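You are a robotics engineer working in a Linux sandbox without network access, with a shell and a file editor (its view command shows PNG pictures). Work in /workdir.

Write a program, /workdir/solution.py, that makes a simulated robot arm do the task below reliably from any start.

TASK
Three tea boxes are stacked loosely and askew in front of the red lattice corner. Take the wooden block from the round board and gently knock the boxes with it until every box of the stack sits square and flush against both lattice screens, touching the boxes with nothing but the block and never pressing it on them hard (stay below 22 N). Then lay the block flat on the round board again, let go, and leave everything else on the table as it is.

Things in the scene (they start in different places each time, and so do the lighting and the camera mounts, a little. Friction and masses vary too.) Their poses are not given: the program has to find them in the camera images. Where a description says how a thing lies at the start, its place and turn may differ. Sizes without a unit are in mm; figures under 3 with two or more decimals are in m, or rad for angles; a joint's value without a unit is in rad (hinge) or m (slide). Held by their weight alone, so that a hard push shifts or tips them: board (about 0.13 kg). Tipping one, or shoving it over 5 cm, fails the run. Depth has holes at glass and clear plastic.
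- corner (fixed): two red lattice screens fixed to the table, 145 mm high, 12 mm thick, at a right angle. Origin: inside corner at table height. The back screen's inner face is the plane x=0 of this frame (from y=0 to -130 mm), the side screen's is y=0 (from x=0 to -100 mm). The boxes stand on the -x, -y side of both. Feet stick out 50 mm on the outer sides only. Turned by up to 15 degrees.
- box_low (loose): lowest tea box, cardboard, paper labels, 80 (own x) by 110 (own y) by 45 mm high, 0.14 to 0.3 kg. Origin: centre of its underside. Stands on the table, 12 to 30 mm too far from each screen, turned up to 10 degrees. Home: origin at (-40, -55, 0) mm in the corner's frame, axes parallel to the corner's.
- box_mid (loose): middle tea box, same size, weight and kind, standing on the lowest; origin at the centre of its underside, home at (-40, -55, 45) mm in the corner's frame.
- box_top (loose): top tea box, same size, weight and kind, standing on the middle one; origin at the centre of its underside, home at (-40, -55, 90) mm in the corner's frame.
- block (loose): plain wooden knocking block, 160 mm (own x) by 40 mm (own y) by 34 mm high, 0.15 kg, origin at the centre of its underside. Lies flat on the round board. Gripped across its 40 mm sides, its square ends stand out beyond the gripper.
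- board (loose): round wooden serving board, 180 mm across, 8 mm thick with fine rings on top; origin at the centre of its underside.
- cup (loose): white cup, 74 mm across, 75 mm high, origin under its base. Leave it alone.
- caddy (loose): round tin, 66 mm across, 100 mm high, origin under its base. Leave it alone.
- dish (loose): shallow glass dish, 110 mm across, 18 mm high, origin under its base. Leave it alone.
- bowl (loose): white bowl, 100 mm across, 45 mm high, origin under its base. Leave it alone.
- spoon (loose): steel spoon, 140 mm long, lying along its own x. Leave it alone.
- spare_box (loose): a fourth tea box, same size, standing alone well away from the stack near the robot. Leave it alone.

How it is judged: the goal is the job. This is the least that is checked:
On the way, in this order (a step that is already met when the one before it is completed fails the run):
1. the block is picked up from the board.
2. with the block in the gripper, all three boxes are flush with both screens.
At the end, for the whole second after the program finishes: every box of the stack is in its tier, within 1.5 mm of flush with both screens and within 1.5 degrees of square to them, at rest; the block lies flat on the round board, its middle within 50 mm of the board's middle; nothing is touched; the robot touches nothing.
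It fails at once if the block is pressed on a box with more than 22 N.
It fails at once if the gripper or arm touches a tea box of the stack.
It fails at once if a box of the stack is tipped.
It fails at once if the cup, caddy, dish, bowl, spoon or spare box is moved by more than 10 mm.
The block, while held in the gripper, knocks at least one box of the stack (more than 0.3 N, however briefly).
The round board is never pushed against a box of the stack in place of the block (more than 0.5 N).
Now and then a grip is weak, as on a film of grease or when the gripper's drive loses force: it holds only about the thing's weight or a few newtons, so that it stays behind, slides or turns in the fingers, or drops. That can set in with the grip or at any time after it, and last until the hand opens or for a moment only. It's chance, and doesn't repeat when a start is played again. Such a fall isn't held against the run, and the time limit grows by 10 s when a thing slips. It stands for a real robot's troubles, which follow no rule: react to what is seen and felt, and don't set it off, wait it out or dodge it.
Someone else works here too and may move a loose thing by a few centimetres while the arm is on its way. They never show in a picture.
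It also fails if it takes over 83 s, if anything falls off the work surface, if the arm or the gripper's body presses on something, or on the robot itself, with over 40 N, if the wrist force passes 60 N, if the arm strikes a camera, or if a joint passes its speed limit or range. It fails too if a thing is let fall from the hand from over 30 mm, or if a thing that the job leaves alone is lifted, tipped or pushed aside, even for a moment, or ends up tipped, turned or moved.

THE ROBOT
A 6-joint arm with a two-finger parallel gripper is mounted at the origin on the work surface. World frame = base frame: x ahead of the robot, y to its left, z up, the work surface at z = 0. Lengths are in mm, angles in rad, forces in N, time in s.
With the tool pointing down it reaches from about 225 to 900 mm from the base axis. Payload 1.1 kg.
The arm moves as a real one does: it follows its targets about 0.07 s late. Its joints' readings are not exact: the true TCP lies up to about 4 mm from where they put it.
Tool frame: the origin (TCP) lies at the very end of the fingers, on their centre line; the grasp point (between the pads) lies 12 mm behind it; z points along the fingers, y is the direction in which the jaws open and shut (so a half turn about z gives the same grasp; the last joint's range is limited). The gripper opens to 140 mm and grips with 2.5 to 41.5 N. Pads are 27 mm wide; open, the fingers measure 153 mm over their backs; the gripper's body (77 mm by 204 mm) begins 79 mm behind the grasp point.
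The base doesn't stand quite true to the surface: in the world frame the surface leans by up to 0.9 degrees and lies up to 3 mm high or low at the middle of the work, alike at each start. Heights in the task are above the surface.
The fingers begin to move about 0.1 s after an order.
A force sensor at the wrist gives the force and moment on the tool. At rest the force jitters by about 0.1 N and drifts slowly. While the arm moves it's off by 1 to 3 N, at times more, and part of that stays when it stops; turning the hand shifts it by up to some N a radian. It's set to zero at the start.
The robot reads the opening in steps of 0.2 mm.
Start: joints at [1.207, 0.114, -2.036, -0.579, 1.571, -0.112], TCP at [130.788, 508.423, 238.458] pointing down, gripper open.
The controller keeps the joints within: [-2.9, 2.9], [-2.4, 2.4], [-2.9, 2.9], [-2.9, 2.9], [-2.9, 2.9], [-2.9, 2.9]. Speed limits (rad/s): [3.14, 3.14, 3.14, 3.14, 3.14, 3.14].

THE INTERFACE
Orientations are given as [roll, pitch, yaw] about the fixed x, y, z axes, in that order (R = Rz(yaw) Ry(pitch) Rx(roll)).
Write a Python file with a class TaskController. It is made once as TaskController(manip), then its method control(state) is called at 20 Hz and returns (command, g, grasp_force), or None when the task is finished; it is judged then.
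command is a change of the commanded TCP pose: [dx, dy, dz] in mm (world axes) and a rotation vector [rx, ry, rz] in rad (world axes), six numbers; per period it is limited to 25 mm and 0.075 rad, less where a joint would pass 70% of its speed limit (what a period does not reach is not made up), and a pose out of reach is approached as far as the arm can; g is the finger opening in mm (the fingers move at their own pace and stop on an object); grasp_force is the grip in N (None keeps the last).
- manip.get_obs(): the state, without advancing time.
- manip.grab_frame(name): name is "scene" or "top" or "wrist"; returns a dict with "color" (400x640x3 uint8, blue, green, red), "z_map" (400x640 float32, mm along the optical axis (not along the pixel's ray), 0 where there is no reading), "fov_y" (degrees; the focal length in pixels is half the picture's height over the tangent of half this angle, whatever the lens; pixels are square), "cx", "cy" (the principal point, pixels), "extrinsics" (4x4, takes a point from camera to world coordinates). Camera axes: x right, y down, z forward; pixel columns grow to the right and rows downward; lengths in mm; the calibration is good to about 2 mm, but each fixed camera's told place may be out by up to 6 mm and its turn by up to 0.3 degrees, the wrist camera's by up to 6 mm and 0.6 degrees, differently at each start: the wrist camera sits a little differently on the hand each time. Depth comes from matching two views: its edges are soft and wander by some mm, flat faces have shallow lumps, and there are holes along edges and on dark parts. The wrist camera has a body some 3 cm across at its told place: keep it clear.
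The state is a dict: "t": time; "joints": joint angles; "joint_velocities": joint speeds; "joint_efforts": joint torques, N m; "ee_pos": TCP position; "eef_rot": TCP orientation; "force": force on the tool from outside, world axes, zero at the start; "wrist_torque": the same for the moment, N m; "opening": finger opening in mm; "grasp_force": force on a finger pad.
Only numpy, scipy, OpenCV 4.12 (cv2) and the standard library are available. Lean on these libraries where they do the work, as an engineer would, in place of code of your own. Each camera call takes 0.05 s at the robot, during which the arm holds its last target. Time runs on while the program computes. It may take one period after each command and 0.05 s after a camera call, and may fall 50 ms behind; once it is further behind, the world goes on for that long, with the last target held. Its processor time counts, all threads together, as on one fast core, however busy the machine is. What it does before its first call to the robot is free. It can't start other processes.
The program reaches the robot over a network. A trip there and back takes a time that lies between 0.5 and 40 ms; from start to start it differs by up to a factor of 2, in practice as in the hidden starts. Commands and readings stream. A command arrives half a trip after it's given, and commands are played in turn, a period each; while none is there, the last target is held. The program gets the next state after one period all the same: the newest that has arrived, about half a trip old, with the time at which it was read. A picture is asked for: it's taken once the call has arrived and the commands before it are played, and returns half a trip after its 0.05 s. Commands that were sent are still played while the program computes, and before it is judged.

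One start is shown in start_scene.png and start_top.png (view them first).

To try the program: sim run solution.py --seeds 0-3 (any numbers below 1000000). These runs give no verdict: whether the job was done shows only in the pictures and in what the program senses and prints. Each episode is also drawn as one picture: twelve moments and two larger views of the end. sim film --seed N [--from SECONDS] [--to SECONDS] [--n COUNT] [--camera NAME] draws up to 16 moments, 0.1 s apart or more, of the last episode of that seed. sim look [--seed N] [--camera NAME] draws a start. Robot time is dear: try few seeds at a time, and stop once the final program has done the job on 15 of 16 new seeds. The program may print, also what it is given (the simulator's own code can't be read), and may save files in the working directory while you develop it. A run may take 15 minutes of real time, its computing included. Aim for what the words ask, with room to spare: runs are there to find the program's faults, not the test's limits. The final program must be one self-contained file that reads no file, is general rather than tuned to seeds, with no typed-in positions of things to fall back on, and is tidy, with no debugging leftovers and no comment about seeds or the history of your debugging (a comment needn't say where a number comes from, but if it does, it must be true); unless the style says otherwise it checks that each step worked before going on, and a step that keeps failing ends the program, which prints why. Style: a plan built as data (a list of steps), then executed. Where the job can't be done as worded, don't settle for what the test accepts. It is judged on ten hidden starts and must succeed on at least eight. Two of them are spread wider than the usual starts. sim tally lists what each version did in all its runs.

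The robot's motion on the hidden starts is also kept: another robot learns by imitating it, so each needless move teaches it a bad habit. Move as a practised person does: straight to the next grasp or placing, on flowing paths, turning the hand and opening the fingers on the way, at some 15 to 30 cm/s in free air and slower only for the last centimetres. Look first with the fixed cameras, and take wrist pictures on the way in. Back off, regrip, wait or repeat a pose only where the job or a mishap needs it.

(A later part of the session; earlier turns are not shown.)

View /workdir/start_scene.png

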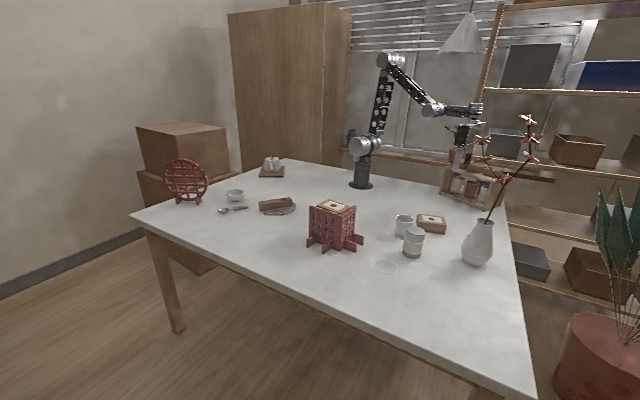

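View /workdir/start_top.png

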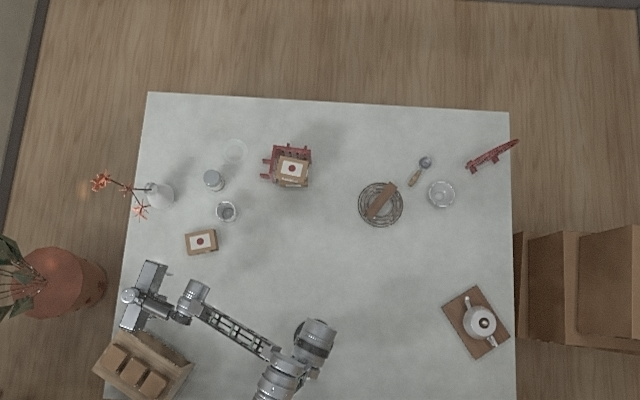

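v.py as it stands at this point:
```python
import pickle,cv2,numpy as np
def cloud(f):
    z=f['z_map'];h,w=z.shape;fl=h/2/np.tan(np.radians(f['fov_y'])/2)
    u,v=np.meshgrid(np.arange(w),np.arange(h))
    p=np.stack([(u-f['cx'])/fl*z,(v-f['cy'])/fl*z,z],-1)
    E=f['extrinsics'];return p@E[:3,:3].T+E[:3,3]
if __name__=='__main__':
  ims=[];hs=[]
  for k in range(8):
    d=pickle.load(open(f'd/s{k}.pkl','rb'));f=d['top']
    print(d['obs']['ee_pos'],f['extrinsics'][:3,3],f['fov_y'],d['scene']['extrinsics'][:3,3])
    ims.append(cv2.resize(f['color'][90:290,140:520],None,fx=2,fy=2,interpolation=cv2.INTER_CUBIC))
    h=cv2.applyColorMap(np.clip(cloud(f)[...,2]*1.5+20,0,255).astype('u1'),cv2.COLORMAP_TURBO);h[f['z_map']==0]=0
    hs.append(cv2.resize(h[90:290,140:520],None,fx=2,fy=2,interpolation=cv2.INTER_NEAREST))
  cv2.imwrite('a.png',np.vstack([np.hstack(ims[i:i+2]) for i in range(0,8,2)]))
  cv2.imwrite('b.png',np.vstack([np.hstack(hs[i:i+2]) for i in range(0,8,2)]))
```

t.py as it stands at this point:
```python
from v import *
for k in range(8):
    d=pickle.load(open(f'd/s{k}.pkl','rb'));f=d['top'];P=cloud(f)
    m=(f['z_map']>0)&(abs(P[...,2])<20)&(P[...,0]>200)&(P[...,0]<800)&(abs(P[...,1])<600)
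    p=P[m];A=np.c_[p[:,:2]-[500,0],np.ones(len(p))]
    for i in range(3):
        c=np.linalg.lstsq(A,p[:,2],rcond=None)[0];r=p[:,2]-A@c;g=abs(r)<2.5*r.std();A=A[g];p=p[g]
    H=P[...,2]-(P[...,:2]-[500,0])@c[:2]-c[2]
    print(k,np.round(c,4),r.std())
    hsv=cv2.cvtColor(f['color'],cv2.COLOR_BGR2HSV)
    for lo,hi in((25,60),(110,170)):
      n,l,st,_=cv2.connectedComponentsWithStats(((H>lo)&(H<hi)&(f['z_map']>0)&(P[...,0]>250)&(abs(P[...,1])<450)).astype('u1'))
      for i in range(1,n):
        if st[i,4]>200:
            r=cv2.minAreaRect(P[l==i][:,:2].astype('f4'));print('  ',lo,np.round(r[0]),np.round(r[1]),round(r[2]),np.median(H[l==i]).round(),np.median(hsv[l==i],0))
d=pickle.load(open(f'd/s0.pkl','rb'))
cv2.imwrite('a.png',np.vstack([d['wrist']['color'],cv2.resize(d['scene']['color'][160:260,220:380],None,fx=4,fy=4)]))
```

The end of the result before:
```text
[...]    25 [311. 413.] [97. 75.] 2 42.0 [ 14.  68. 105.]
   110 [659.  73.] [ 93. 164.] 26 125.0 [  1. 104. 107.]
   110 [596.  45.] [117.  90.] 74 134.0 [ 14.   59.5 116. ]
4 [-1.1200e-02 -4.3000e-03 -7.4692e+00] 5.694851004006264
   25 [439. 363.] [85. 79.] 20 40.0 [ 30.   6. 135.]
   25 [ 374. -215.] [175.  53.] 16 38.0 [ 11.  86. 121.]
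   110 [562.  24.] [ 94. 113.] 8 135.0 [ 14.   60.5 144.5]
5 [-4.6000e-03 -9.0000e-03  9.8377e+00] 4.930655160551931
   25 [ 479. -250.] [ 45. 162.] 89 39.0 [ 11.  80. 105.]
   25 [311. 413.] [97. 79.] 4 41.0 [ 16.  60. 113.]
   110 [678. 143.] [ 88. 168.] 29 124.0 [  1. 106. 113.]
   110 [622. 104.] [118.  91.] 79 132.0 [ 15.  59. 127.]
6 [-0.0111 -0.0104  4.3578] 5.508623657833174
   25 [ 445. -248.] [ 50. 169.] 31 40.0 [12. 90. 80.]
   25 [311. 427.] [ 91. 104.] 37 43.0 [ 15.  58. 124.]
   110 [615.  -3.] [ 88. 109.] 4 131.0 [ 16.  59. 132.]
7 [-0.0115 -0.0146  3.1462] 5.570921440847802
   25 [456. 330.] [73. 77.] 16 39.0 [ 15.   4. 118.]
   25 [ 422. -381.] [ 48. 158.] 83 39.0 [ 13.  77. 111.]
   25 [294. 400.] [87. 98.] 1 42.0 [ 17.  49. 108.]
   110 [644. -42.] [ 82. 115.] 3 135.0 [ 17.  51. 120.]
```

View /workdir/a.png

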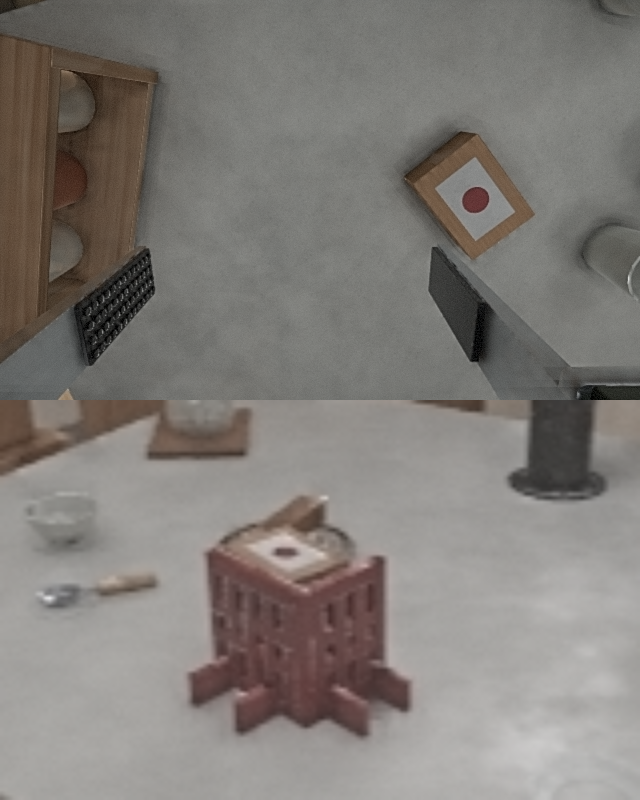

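```bash
cd /workdir; cat > ex.py <<'E'
import numpy as np, pickle, os, cv2
from scipy.spatial.transform import Rotation as Rot
def cloud(f):
    z=f['z_map'];h,w=z.shape;fl=h/2/np.tan(np.radians(f['fov_y'])/2)
    u,v=np.meshgrid(np.arange(w),np.arange(h))
    p=np.stack([(u-f['cx'])/fl*z,(v-f['cy'])/fl*z,z],-1)
    E=f['extrinsics'];return p@E[:3,:3].T+E[:3,3]
def hand(yaw,t=25): return Rot.from_euler('xyz',[np.pi,-np.radians(t),yaw])
class TaskController:
    def __init__(s,m):
        s.m=m;s.st=m.get_obs();s.p=s.st['ee_pos'].copy();s.R=Rot.from_euler('xyz',s.st['eef_rot']);s.g=140;s.gen=s.run();s.fr=[];s.log=[]
    def control(s,st):
        s.st=st;s.log.append((dict(st),s.p.copy()))
        try: p,R=next(s.gen)
        except StopIteration:
            pickle.dump((s.fr,s.log),open('/workdir/d/e%d.pkl'%len([a for a in os.listdir('/workdir/d') if a[0]=='e']),'wb'));return None
        c=np.r_[p-s.p,(R*s.R.inv()).as_rotvec()];s.p=p;s.R=R
        return c,s.g,41
    def snap(s,n,c='wrist'):
        f=s.m.grab_frame(c);f['name']=n;f['st']=s.m.get_obs();f['i']=len(s.log);s.fr.append(f)
    def go(s,p,R,v=200,snap=None):
        p=np.array(p,float);p0=s.p;R0=s.R;rv=(R*R0.inv()).as_rotvec()
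        n=int(max(np.linalg.norm(p-p0)/v,np.linalg.norm(rv)/0.8,.3)*1.5*20)
        for i in range(1,n+1):
            u=i/n;u=u*u*(3-2*u);yield p0+(p-p0)*u,Rot.from_rotvec(rv*u)*R0
            if snap and i==int(n*.7): s.snap(snap)
    def wait(s,n):
        for i in range(n): yield s.p,s.R
    def run(s):
        f=s.m.grab_frame('top');P=cloud(f);H=P[...,2]+.009*(P[...,0]-500)+.01*P[...,1]
        H-=np.median(H[150:250,250:400])
        n,l,st,_=cv2.connectedComponentsWithStats(((H>25)&(H<60)&(f['z_map']>0)&(P[...,0]>250)&(abs(P[...,1])<450)).astype('u1'))
        for i in range(1,n):
            if st[i,4]>200:
                q=P[l==i][:,:2];w,V=np.linalg.eigh(np.cov(q.T))
                if w[1]>6*w[0] and w[1]>1500: b=q.mean(0);by=np.arctan(V[1,1]/V[0,1])
        q=P[(H>115)&(H<160)&(f['z_map']>0)&(P[...,0]>450)&(abs(P[...,1])<280)];c=np.median(q,0)
        print(b,by,c)
        yield from s.go([c[0]-150,c[1],270],hand(0.3),snap='mv');yield from s.wait(6);s.snap('v1')
        yield from s.go([c[0]-100,c[1]-30,230],hand(0.2));yield from s.wait(6);s.snap('v2')
        s.g=90
        yield from s.go([b[0]-20,b[1],160],hand(by),snap='bm');yield from s.wait(6);s.snap('b1')
        yield from s.go([b[0],b[1],80],hand(by));yield from s.wait(6);s.snap('b2')
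        yield from s.go([b[0],b[1],22],hand(by));yield from s.wait(6);s.snap('b3')
        s.g=0;yield from s.wait(20);s.snap('b4')
        yield from s.go([b[0],b[1],100],hand(by));yield from s.wait(6);s.snap('h1');s.snap('top','top')
        yield from s.go([c[0]-210,c[1]-10,100],hand(0));yield from s.wait(6);s.snap('h2')
        yield from s.go([c[0]-180,c[1]-10,40],hand(0));yield from s.wait(6);s.snap('h3')
        F0=s.st['force'].copy()
        for i in range(400):
            F=F0[0]-s.st['force'][0]
            if F>12:break
            yield s.p+[.05*np.clip((11-F)*2,2,20),0,0],s.R
        yield from s.wait(10);s.snap('h4')
        yield from s.go(s.p-[30,0,0],s.R,30);yield from s.wait(6);s.snap('h5')
        yield from s.go(s.p+[20,0,180],s.R);yield from s.wait(6);s.snap('h6')
E
sim run ex.py --seeds 1-1; cat > t.py <<'E'
from v import *
fr,log=pickle.load(open('d/e0.pkl','rb'))
fr=[f for f in fr if f['name']!='top']
ims=[f['color'] for f in fr];hs=[]
for f in fr:
    h=cv2.applyColorMap(np.clip(cloud(f)[...,2]*1.5+20,0,255).astype('u1'),cv2.COLORMAP_TURBO);h[f['z_map']==0]=0;hs.append(h)
for n,x in(('a',ims),('b',hs)):
    x=x+[x[0]*0]*(15-len(x));cv2.imwrite(n+'.png',np.vstack([np.hstack(x[i:i+3]) for i in range(0,15,3)]))
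print([(f['name'],f['i']) for f in fr])
i0=[f['i'] for f in fr if f['name']=='h3'][0];i1=[f['i'] for f in fr if f['name']=='h5'][0]
np.set_printoptions(precision=2,suppress=True,linewidth=200)
for st,p in log[i0:i1:2]: print(round(st['t'],2),p,st['ee_pos'],st['force'],st['wrist_torque'],st['opening'],round(st['grasp_force'],1))
E
python3 t.py; ls pics
```

View /workdir/a.png

View /workdir/b.png

```text
seed 1: ran (24.08 s, 0.05 s of it while the program computed)
  peaks (forces smoothed over 0.04 s; joint_speed as a share of its limit): {'wrist_N': 12.57, 'joint_speed': 0.35}
  printed:
    [ 371.17523691 -213.42568525] 0.29673078874893355 [569.50411486  31.84794972 125.79153134]
seed 1 drawn, picture: /workdir/pics/film_9_1.png
1 run
[('mv', 59), ('v1', 90), ('v2', 106), ('bm', 132), ('b1', 150), ('b2', 168), ('b3', 183), ('b4', 203), ('h1', 220), ('h2', 261), ('h3', 277), ('h4', 370), ('h5', 406), ('h6', 439)]
14.53 [390.5   21.85  40.  ] [390.2   21.83  40.9 ] [-0.85  0.2  -1.93] [-0.01  0.44 -0.  ] 39.78 40.8
14.62 [392.5   21.85  40.  ] [390.73  22.04  40.5 ] [-0.69  0.4  -1.73] [-0.02  0.48 -0.01] 39.78 40.8
14.72 [394.5   21.85  40.  ] [393.04  22.07  40.54] [-0.66  0.08 -1.48] [-0.01  0.44 -0.02] 39.78 40.8
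14.82 [396.5   21.85  40.  ] [395.28  22.07  40.49] [-0.45 -0.1  -1.48] [-0.02  0.43 -0.01] 39.78 40.8
14.93 [398.5   21.85  40.  ] [397.33  22.07  40.37] [-0.82  0.01 -1.6 ] [-0.02  0.44  0.  ] 39.78 40.8
15.03 [400.5   21.85  40.  ] [399.35  22.06  40.28] [-0.56 -0.48 -1.61] [-0.    0.44 -0.01] 39.78 40.8
15.12 [402.5   21.85  40.  ] [401.35  22.06  40.22] [-0.82 -0.24 -1.46] [-0.02  0.43  0.  ] 39.78 40.8
15.22 [404.5   21.85  40.  ] [403.36  22.05  40.19] [-0.67  0.05 -1.96] [-0.    0.44  0.01] 39.78 40.8
15.32 [406.5   21.85  40.  ] [405.36  22.05  40.17] [-0.52  0.02 -2.04] [-0.02  0.44  0.01] 39.78 40.8
15.43 [408.5   21.85  40.  ] [407.36  22.05  40.16] [-0.5  -0.26 -1.18] [-0.01  0.43 -0.02] 39.78 40.8
15.53 [410.5   21.85  40.  ] [409.36  22.05  40.15] [-0.83  0.26 -1.58] [-0.01  0.45 -0.01] 39.78 40.8
15.62 [412.5   21.85  40.  ] [411.36  22.05  40.15] [-1.01  0.02 -1.86] [-0.02  0.44  0.  ] 39.78 40.8
15.72 [414.5   21.85  40.  ] [413.36  22.05  40.15] [-0.78  0.1  -1.89] [-0.01  0.45  0.01] 39.78 40.8
15.82 [416.5   21.85  40.  ] [415.36  22.05  40.15] [-0.74  0.33 -1.99] [-0.02  0.45 -0.02] 39.78 40.8
15.93 [418.5   21.85  40.  ] [417.36  22.05  40.15] [-0.71  0.29 -1.69] [-0.    0.45 -0.01] 39.78 40.8
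16.02 [420.5   21.85  40.  ] [419.36  22.05  40.15] [-0.99  0.11 -1.45] [-0.01  0.43  0.  ] 39.78 40.8
16.12 [422.5   21.85  40.  ] [421.36  22.04  40.15] [-0.88 -0.2  -1.82] [-0.02  0.45 -0.  ] 39.78 40.8
16.23 [424.5   21.85  40.  ] [423.36  22.05  40.14] [-1.03  0.24 -1.54] [-0.01  0.43  0.  ] 39.78 40.8
16.32 [426.5   21.85  40.  ] [425.36  22.05  40.15] [-0.49  0.39 -1.51] [-0.01  0.44 -0.01] 39.78 40.8
16.43 [428.5   21.85  40.  ] [427.36  22.04  40.14] [-0.51 -0.15 -1.55] [-0.02  0.44 -0.02] 39.78 40.8
16.52 [430.5   21.85  40.  ] [429.36  22.04  40.15] [-0.88  0.07 -1.95] [-0.02  0.45 -0.  ] 39.78 40.8
16.62 [432.5   21.85  40.  ] [431.36  22.04  40.15] [-0.67  0.17 -1.44] [-0.03  0.45 -0.  ] 39.78 40.8
16.73 [434.5   21.85  40.  ] [433.36  22.05  40.14] [-0.82  0.41 -1.57] [-0.01  0.42 -0.01] 39.78 40.8
16.82 [436.5   21.85  40.  ] [435.36  22.04  40.14] [-0.78  0.22 -1.92] [-0.03  0.44 -0.01] 39.78 40.8
16.93 [438.5   21.85  40.  ] [437.36  22.05  40.14] [-0.71  0.08 -1.23] [-0.01  0.51  0.02] 39.78 40.8
17.02 [440.43  21.85  40.  ] [438.93  22.15  39.94] [-2.09  0.22 -1.35] [0.02 0.68 0.04] 39.78 40.8
17.12 [442.34  21.85  40.  ] [440.89  22.14  39.96] [-2.01  0.51 -1.59] [0.01 0.69 0.04] 39.78 40.8
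17.23 [444.28  21.85  40.  ] [442.93  22.12  40.  ] [-1.97  0.6  -2.13] [0.02 0.69 0.05] 39.78 40.8
17.32 [446.19  21.85  40.  ] [444.97  22.1   40.06] [-1.94  0.1  -2.18] [0.02 0.69 0.07] 39.78 40.8
17.43 [448.12  21.85  40.  ] [446.94  22.09  40.1 ] [-2.08  0.17 -1.99] [0.04 0.7  0.08] 39.78 40.8
17.52 [450.06  21.85  40.  ] [448.89  22.08  40.12] [-1.72  0.36 -1.55] [0.02 0.7  0.06] 39.78 40.8
17.62 [451.99  21.85  40.  ] [450.86  22.08  40.12] [-2.16  0.57 -1.56] [0.04 0.7  0.07] 39.78 40.8
17.73 [453.88  21.85  40.  ] [452.8   22.08  40.14] [-1.81  1.17 -1.68] [0.06 0.69 0.08] 39.78 40.8
17.82 [455.79  21.85  40.  ] [454.7   22.08  40.14] [-1.85  0.77 -1.58] [0.06 0.69 0.09] 39.78 40.8
17.93 [457.76  21.85  40.  ] [456.62  22.08  40.14] [-1.84  0.67 -1.55] [0.04 0.7  0.07] 39.78 40.8
18.02 [459.68  21.85  40.  ] [458.4   22.09  40.07] [-3.3   0.6  -1.02] [0.09 0.83 0.1 ] 39.78 40.8
18.12 [460.94  21.85  40.  ] [459.09  22.04  39.73] [-8.7  -0.23  1.04] [-0.02  1.58  0.09] 39.78 40.8
18.23 [461.42  21.85  40.  ] [459.15  22.01  39.52] [-9.88 -0.58  1.44] [-0.08  1.74  0.04] 39.78 40.8
18.32 [461.74  21.85  40.  ] [459.16  22.01  39.31] [-11.06  -0.58   2.05] [-0.08  1.87  0.06] 39.78 40.8
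18.43 [461.94  21.85  40.  ] [459.22  21.94  39.28] [-11.83  -0.82   2.57] [-0.1   1.92  0.03] 39.78 40.8
18.52 [462.14  21.85  40.  ] [459.25  21.9   39.14] [-12.03  -0.88   2.41] [-0.14  1.98  0.  ] 39.78 40.8
18.62 [462.34  21.85  40.  ] [459.28  21.85  39.11] [-12.69  -1.21   2.54] [-0.16  2.04  0.01] 39.78 40.8
18.73 [462.34  21.85  40.  ] [459.3   21.82  39.11] [-12.88  -1.14   2.72] [-0.17  2.05 -0.02] 39.78 40.8
18.82 [462.34  21.85  40.  ] [459.3   21.82  39.11] [-12.73  -1.2    2.81] [-0.17  2.07  0.01] 39.78 40.8
18.93 [462.34  21.85  40.  ] [459.3   21.82  39.11] [-12.74  -1.13   2.75] [-0.16  2.07 -0.01] 39.78 40.8
19.02 [462.34  21.85  40.  ] [459.3   21.82  39.11] [-12.89  -1.18   2.88] [-0.16  2.08  0.  ] 39.78 40.8
19.12 [462.34  21.85  40.  ] [459.3   21.82  39.11] [-12.99  -1.24   2.65] [-0.16  2.06 -0.01] 39.78 40.8
19.27 [461.96  21.85  40.  ] [459.3   21.82  39.11] [-12.79  -1.22   2.68] [-0.16  2.07 -0.  ] 39.78 40.8
19.38 [460.89  21.85  40.  ] [459.3   21.82  39.16] [-11.84  -1.31   2.01] [-0.15  1.98  0.  ] 39.78 40.8
19.48 [459.22  21.85  40.  ] [459.22  21.79  39.61] [-5.51 -1.47 -2.26] [-0.28  1.5  -0.16] 39.78 40.8
19.57 [457.08  21.85  40.  ] [459.05  22.08  40.44] [-1.69 -0.11 -2.08] [-0.06  0.75 -0.01] 39.78 40.8
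19.68 [454.57  21.85  40.  ] [457.92  22.43  41.22] [-0.97 -0.18 -1.24] [-0.    0.42 -0.02] 39.78 40.8
19.77 [451.78  21.85  40.  ] [454.74  22.52  40.83] [ 0.07 -0.66 -1.77] [-0.02  0.44 -0.  ] 39.78 40.8
19.88 [448.84  21.85  40.  ] [451.33  22.4   40.5 ] [-0.14  0.02 -1.79] [-0.01  0.45 -0.01] 39.78 40.8
19.98 [445.85  21.85  40.  ] [448.07  22.25  40.31] [-0.73 -0.02 -1.54] [-0.    0.43  0.  ] 39.78 40.8
20.07 [442.9   21.85  40.  ] [444.93  22.13  40.22] [-1.    0.05 -1.54] [-0.01  0.44 -0.  ] 39.78 40.8
20.18 [440.12  21.85  40.  ] [441.95  22.07  40.17] [-0.53  0.38 -1.17] [-0.    0.45 -0.01] 39.78 40.8
20.27 [437.61  21.85  40.  ] [439.22  22.04  40.14] [-0.33  0.46 -1.65] [-0.01  0.43 -0.02] 39.78 40.8
20.38 [435.46  21.85  40.  ] [436.81  22.03  40.12] [-0.33 -0.01 -1.62] [-0.01  0.44  0.  ] 39.78 40.8
20.48 [433.8   21.85  40.  ] [434.84  22.03  40.11] [-0.2  -0.06 -1.92] [ 0.01  0.45 -0.01] 39.78 40.8
20.57 [432.73  21.85  40.  ] [433.39  22.03  40.11] [-0.45 -0.2  -1.59] [-0.03  0.45 -0.01] 39.78 40.8
20.68 [432.34  21.85  40.  ] [432.57  22.04  40.1 ] [-0.4  -0.18 -1.37] [-0.02  0.45 -0.02] 39.78 40.8
20.77 [432.34  21.85  40.  ] [432.42  22.04  40.13] [-0.4  -0.13 -1.32] [-0.01  0.44 -0.01] 39.78 40.8
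20.88 [432.34  21.85  40.  ] [432.43  22.04  40.14] [-0.43 -0.26 -1.47] [-0.02  0.44 -0.01] 39.78 40.8
20.98 [432.34  21.85  40.  ] [432.42  22.04  40.14] [-0.29 -0.19 -1.43] [-0.01  0.43 -0.01] 39.78 40.8
film_9_1.png
```

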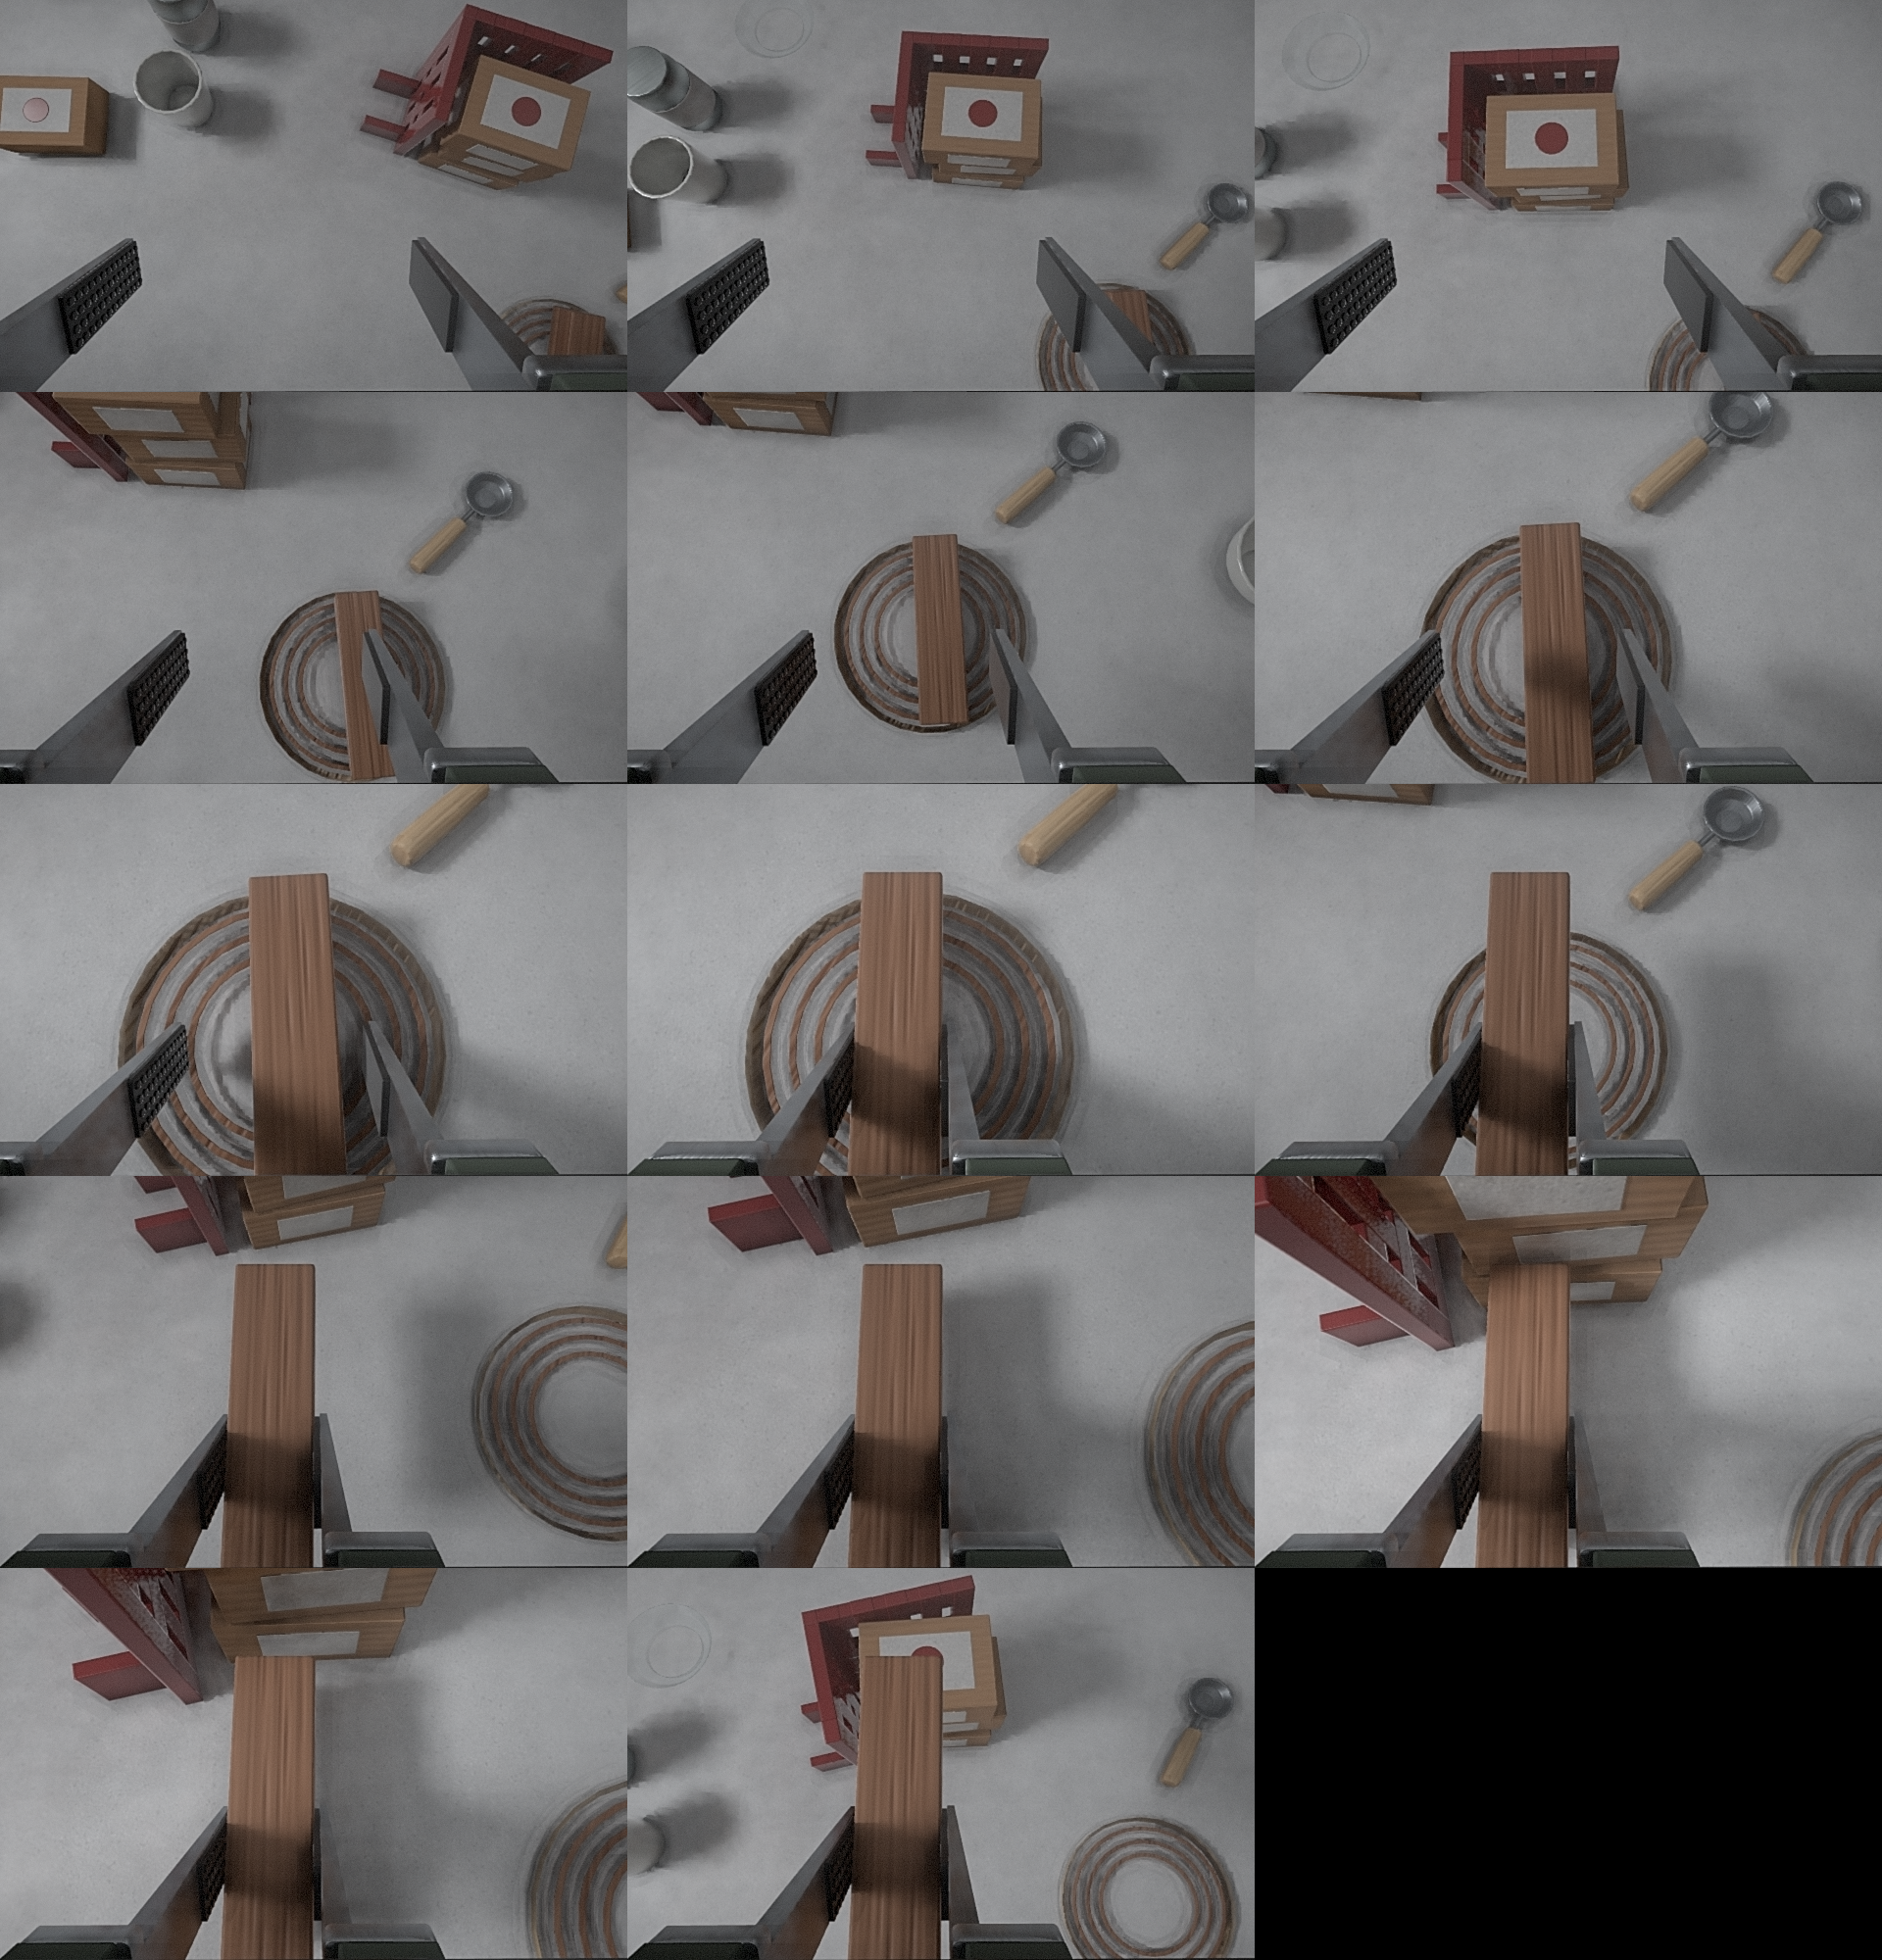

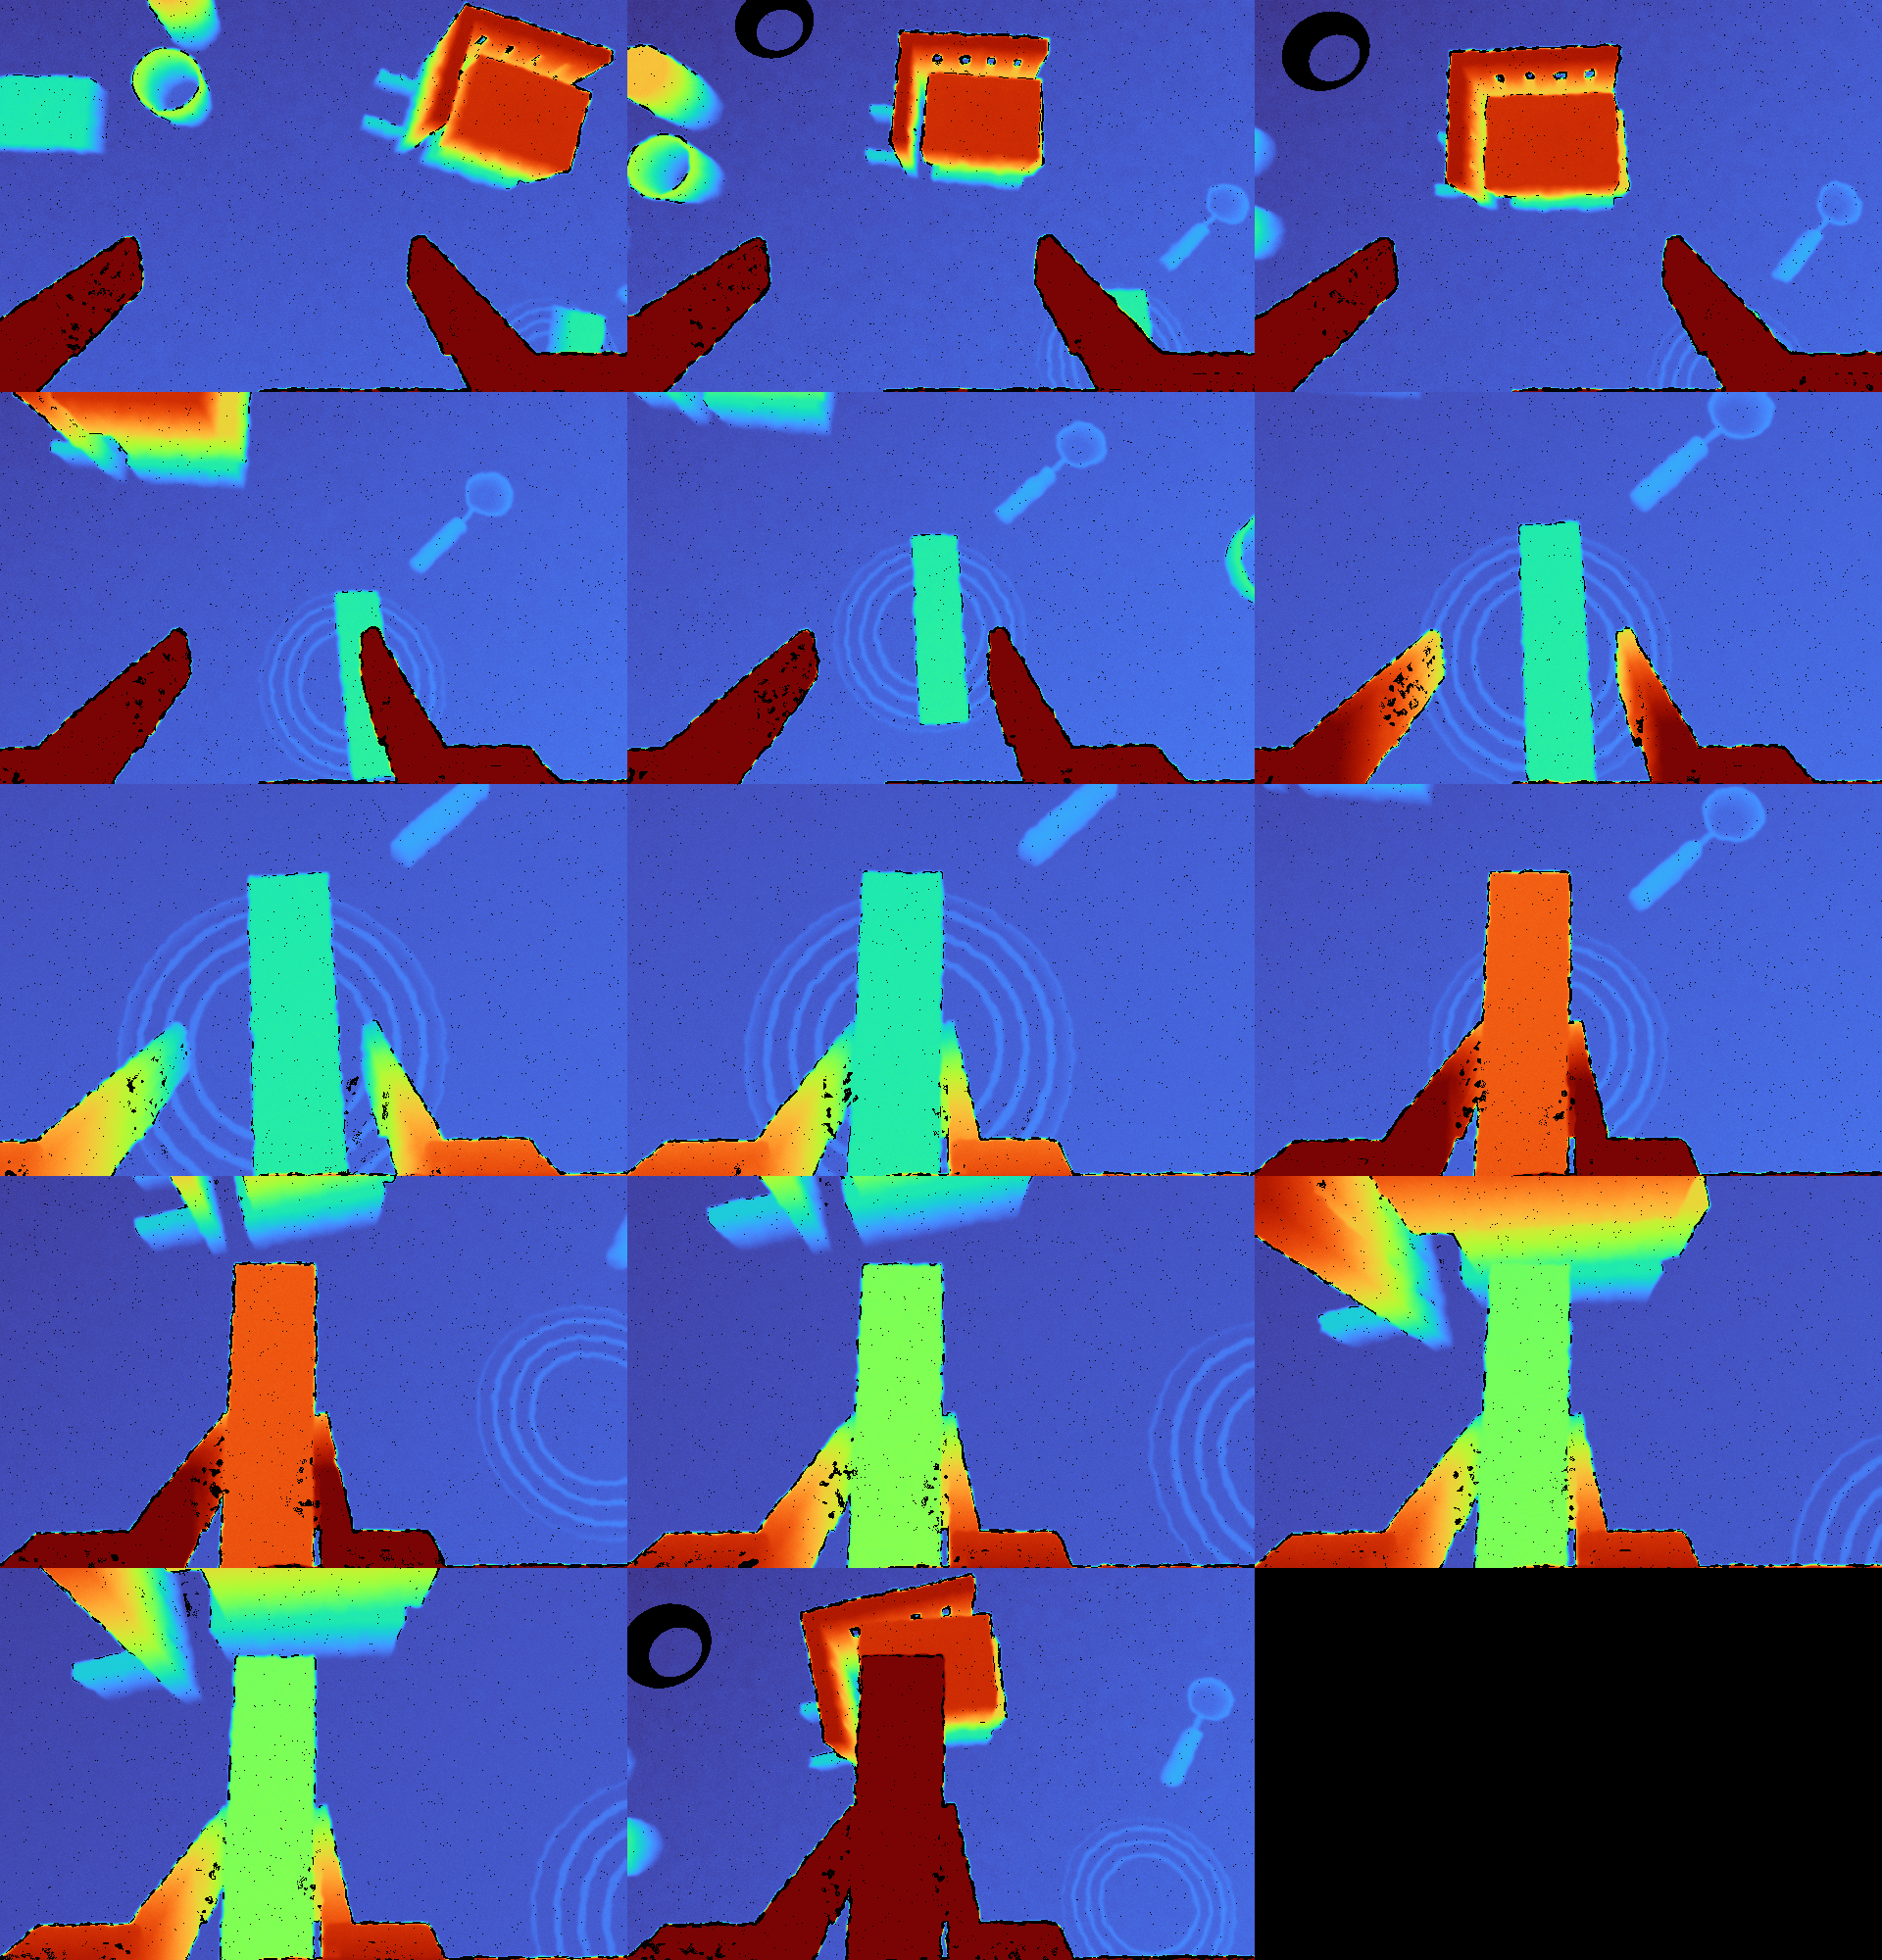

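```bash
cd /workdir; cat > t.py <<'E'
from v import *
from scipy.spatial.transform import Rotation as Rot
np.set_printoptions(precision=2,suppress=True,linewidth=200)
ims=[]
for k in range(8):
    d=pickle.load(open(f'd/s{k}.pkl','rb'));f=d['wrist'];o=d['obs']
    R=Rot.from_euler('xyz',o['eef_rot']).as_matrix()
    P=(cloud(f)-o['ee_pos'])@R
    print(k,(f['extrinsics'][:3,3]-o['ee_pos'])@R, f['fov_y'],f['cx'],f['cy'])
    m=(f['z_map']>0)&(P[...,2]<20)&(P[...,2]>-50)&(abs(P[...,0])<30)&(abs(P[...,1])<95)
    im=np.zeros((320,960,3),'u1')
    for j,sg in enumerate((-1,1)):
        q=P[m&(P[...,1]*sg>0)]
        print('   ',len(q),np.percentile(q[:,2],[98,99.5]),np.percentile(q[q[:,2]>-25,0],[2,50,98]),np.percentile(q[q[:,2]>-25,1],[2,50,98]))
        for a,b,c in q:
            im[int(c*4+220),int(a*4+120+j*480)]=255; im[int(c*4+220),int((b-70*sg)*4+360+j*480)]=(0,255,255)
    im[220]=(0,0,255);im[:,120::240]=(0,0,255);ims.append(im)
cv2.imwrite('a.png',np.vstack([np.hstack(ims[i:i+2]) for i in range(0,8,2)]))
fr,log=pickle.load(open('d/e0.pkl','rb'))
for f in fr:
    if f['name']=='top':continue
    o=f['st'];R=Rot.from_euler('xyz',o['eef_rot']).as_matrix();print(f['name'],o['t'],log[f['i']-1][0]['t'],log[min(f['i'],len(log)-1)][0]['t'],(f['extrinsics'][:3,3]-o['ee_pos'])@R)
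E
python3 t.py
```

View /workdir/a.png

```text
0 [  77.96   16.54 -171.55] 57.368953535761165 321.68313911079804 204.35715994525546
    3652 [-2.23  8.67] [-20.36   1.12  10.55] [-84.12 -68.83 -67.57]
    3024 [ 1.12 13.66] [-18.66   2.32  11.02] [70.52 71.51 86.62]
1 [  77.96   16.53 -171.55] 57.368953535761165 321.68313911079804 204.35715994525546
    3850 [ 0.58 12.43] [-16.2    4.8   14.16] [-84.92 -70.2  -68.85]
    2865 [ 1.75 13.47] [-16.93   6.08  15.01] [68.65 69.78 80.37]
2 [  77.95   16.52 -171.55] 57.368953535761165 321.68313911079804 204.35715994525546
    4207 [ 2.29 10.13] [-19.32  -0.22   9.39] [-82.25 -70.07 -68.8 ]
    3068 [ 4.64 12.4 ] [-21.53   1.74   9.16] [70.   71.13 83.57]
3 [  77.96   16.53 -171.55] 57.368953535761165 321.68313911079804 204.35715994525546
    4424 [ 4.38 12.67] [-16.19   4.52  14.53] [-84.   -70.54 -69.24]
    3236 [ 5.25 13.31] [-14.07   7.21  15.55] [68.83 69.94 81.66]
4 [  77.96   16.53 -171.55] 57.368953535761165 321.68313911079804 204.35715994525546
    3981 [-0.88  8.53] [-20.15   1.51  11.17] [-87.04 -74.49 -73.15]
    2734 [1.1  9.28] [-19.64   3.62  11.83] [64.61 65.44 75.6 ]
5 [  77.96   16.53 -171.56] 57.368953535761165 321.68313911079804 204.35715994525546
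    4023 [-1.55  8.23] [-18.23   3.47  12.91] [-85.91 -72.15 -70.83]
    2763 [ 3.97 12.44] [-19.54   5.73  14.11] [67.44 68.44 83.92]
6 [  77.95   16.52 -171.55] 57.368953535761165 321.68313911079804 204.35715994525546
    4205 [ 2.95 12.8 ] [-13.88   8.43  18.24] [-85.03 -69.17 -67.76]
    3124 [ 5.56 12.68] [-15.15   9.13  17.99] [70.4  71.28 84.93]
7 [  77.96   16.53 -171.55] 57.368953535761165 321.68313911079804 204.35715994525546
    3577 [-4.18  6.87] [-16.81   4.4   13.61] [-84.95 -68.3  -67.11]
    2827 [-0.8 11.6] [-20.61   4.26  14.18] [70.59 71.68 85.74]
mv 3.0 2.95 3.05 [  78.95    8.13 -171.03]
v1 4.6083 4.55 4.6583 [  77.95   16.53 -171.54]
v2 5.4583 5.4083 5.5083 [  77.94   16.54 -171.42]
bm 6.8083 6.7583 6.8583 [  83.88   10.69 -171.44]
b1 7.7583 7.7083 7.8083 [  77.94   16.5  -171.55]
b2 8.7167 8.6583 8.7667 [  77.92   16.55 -171.53]
b3 9.5167 9.4667 9.5667 [  77.95   16.53 -171.53]
b4 10.5667 10.5167 10.6167 [  77.95   16.53 -171.54]
h1 11.4667 11.4167 11.575 [  77.88   16.44 -171.49]
h2 13.625 13.575 13.675 [  77.96   16.5  -171.56]
h3 14.475 14.425 14.525 [  78.     16.62 -171.5 ]
h4 19.175 19.125 19.225 [  77.96   16.53 -171.54]
h5 21.0333 20.975 21.0833 [  77.96   16.53 -171.54]
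h6 22.7333 22.6833 22.6833 [  77.82   16.6  -171.5 ]
```

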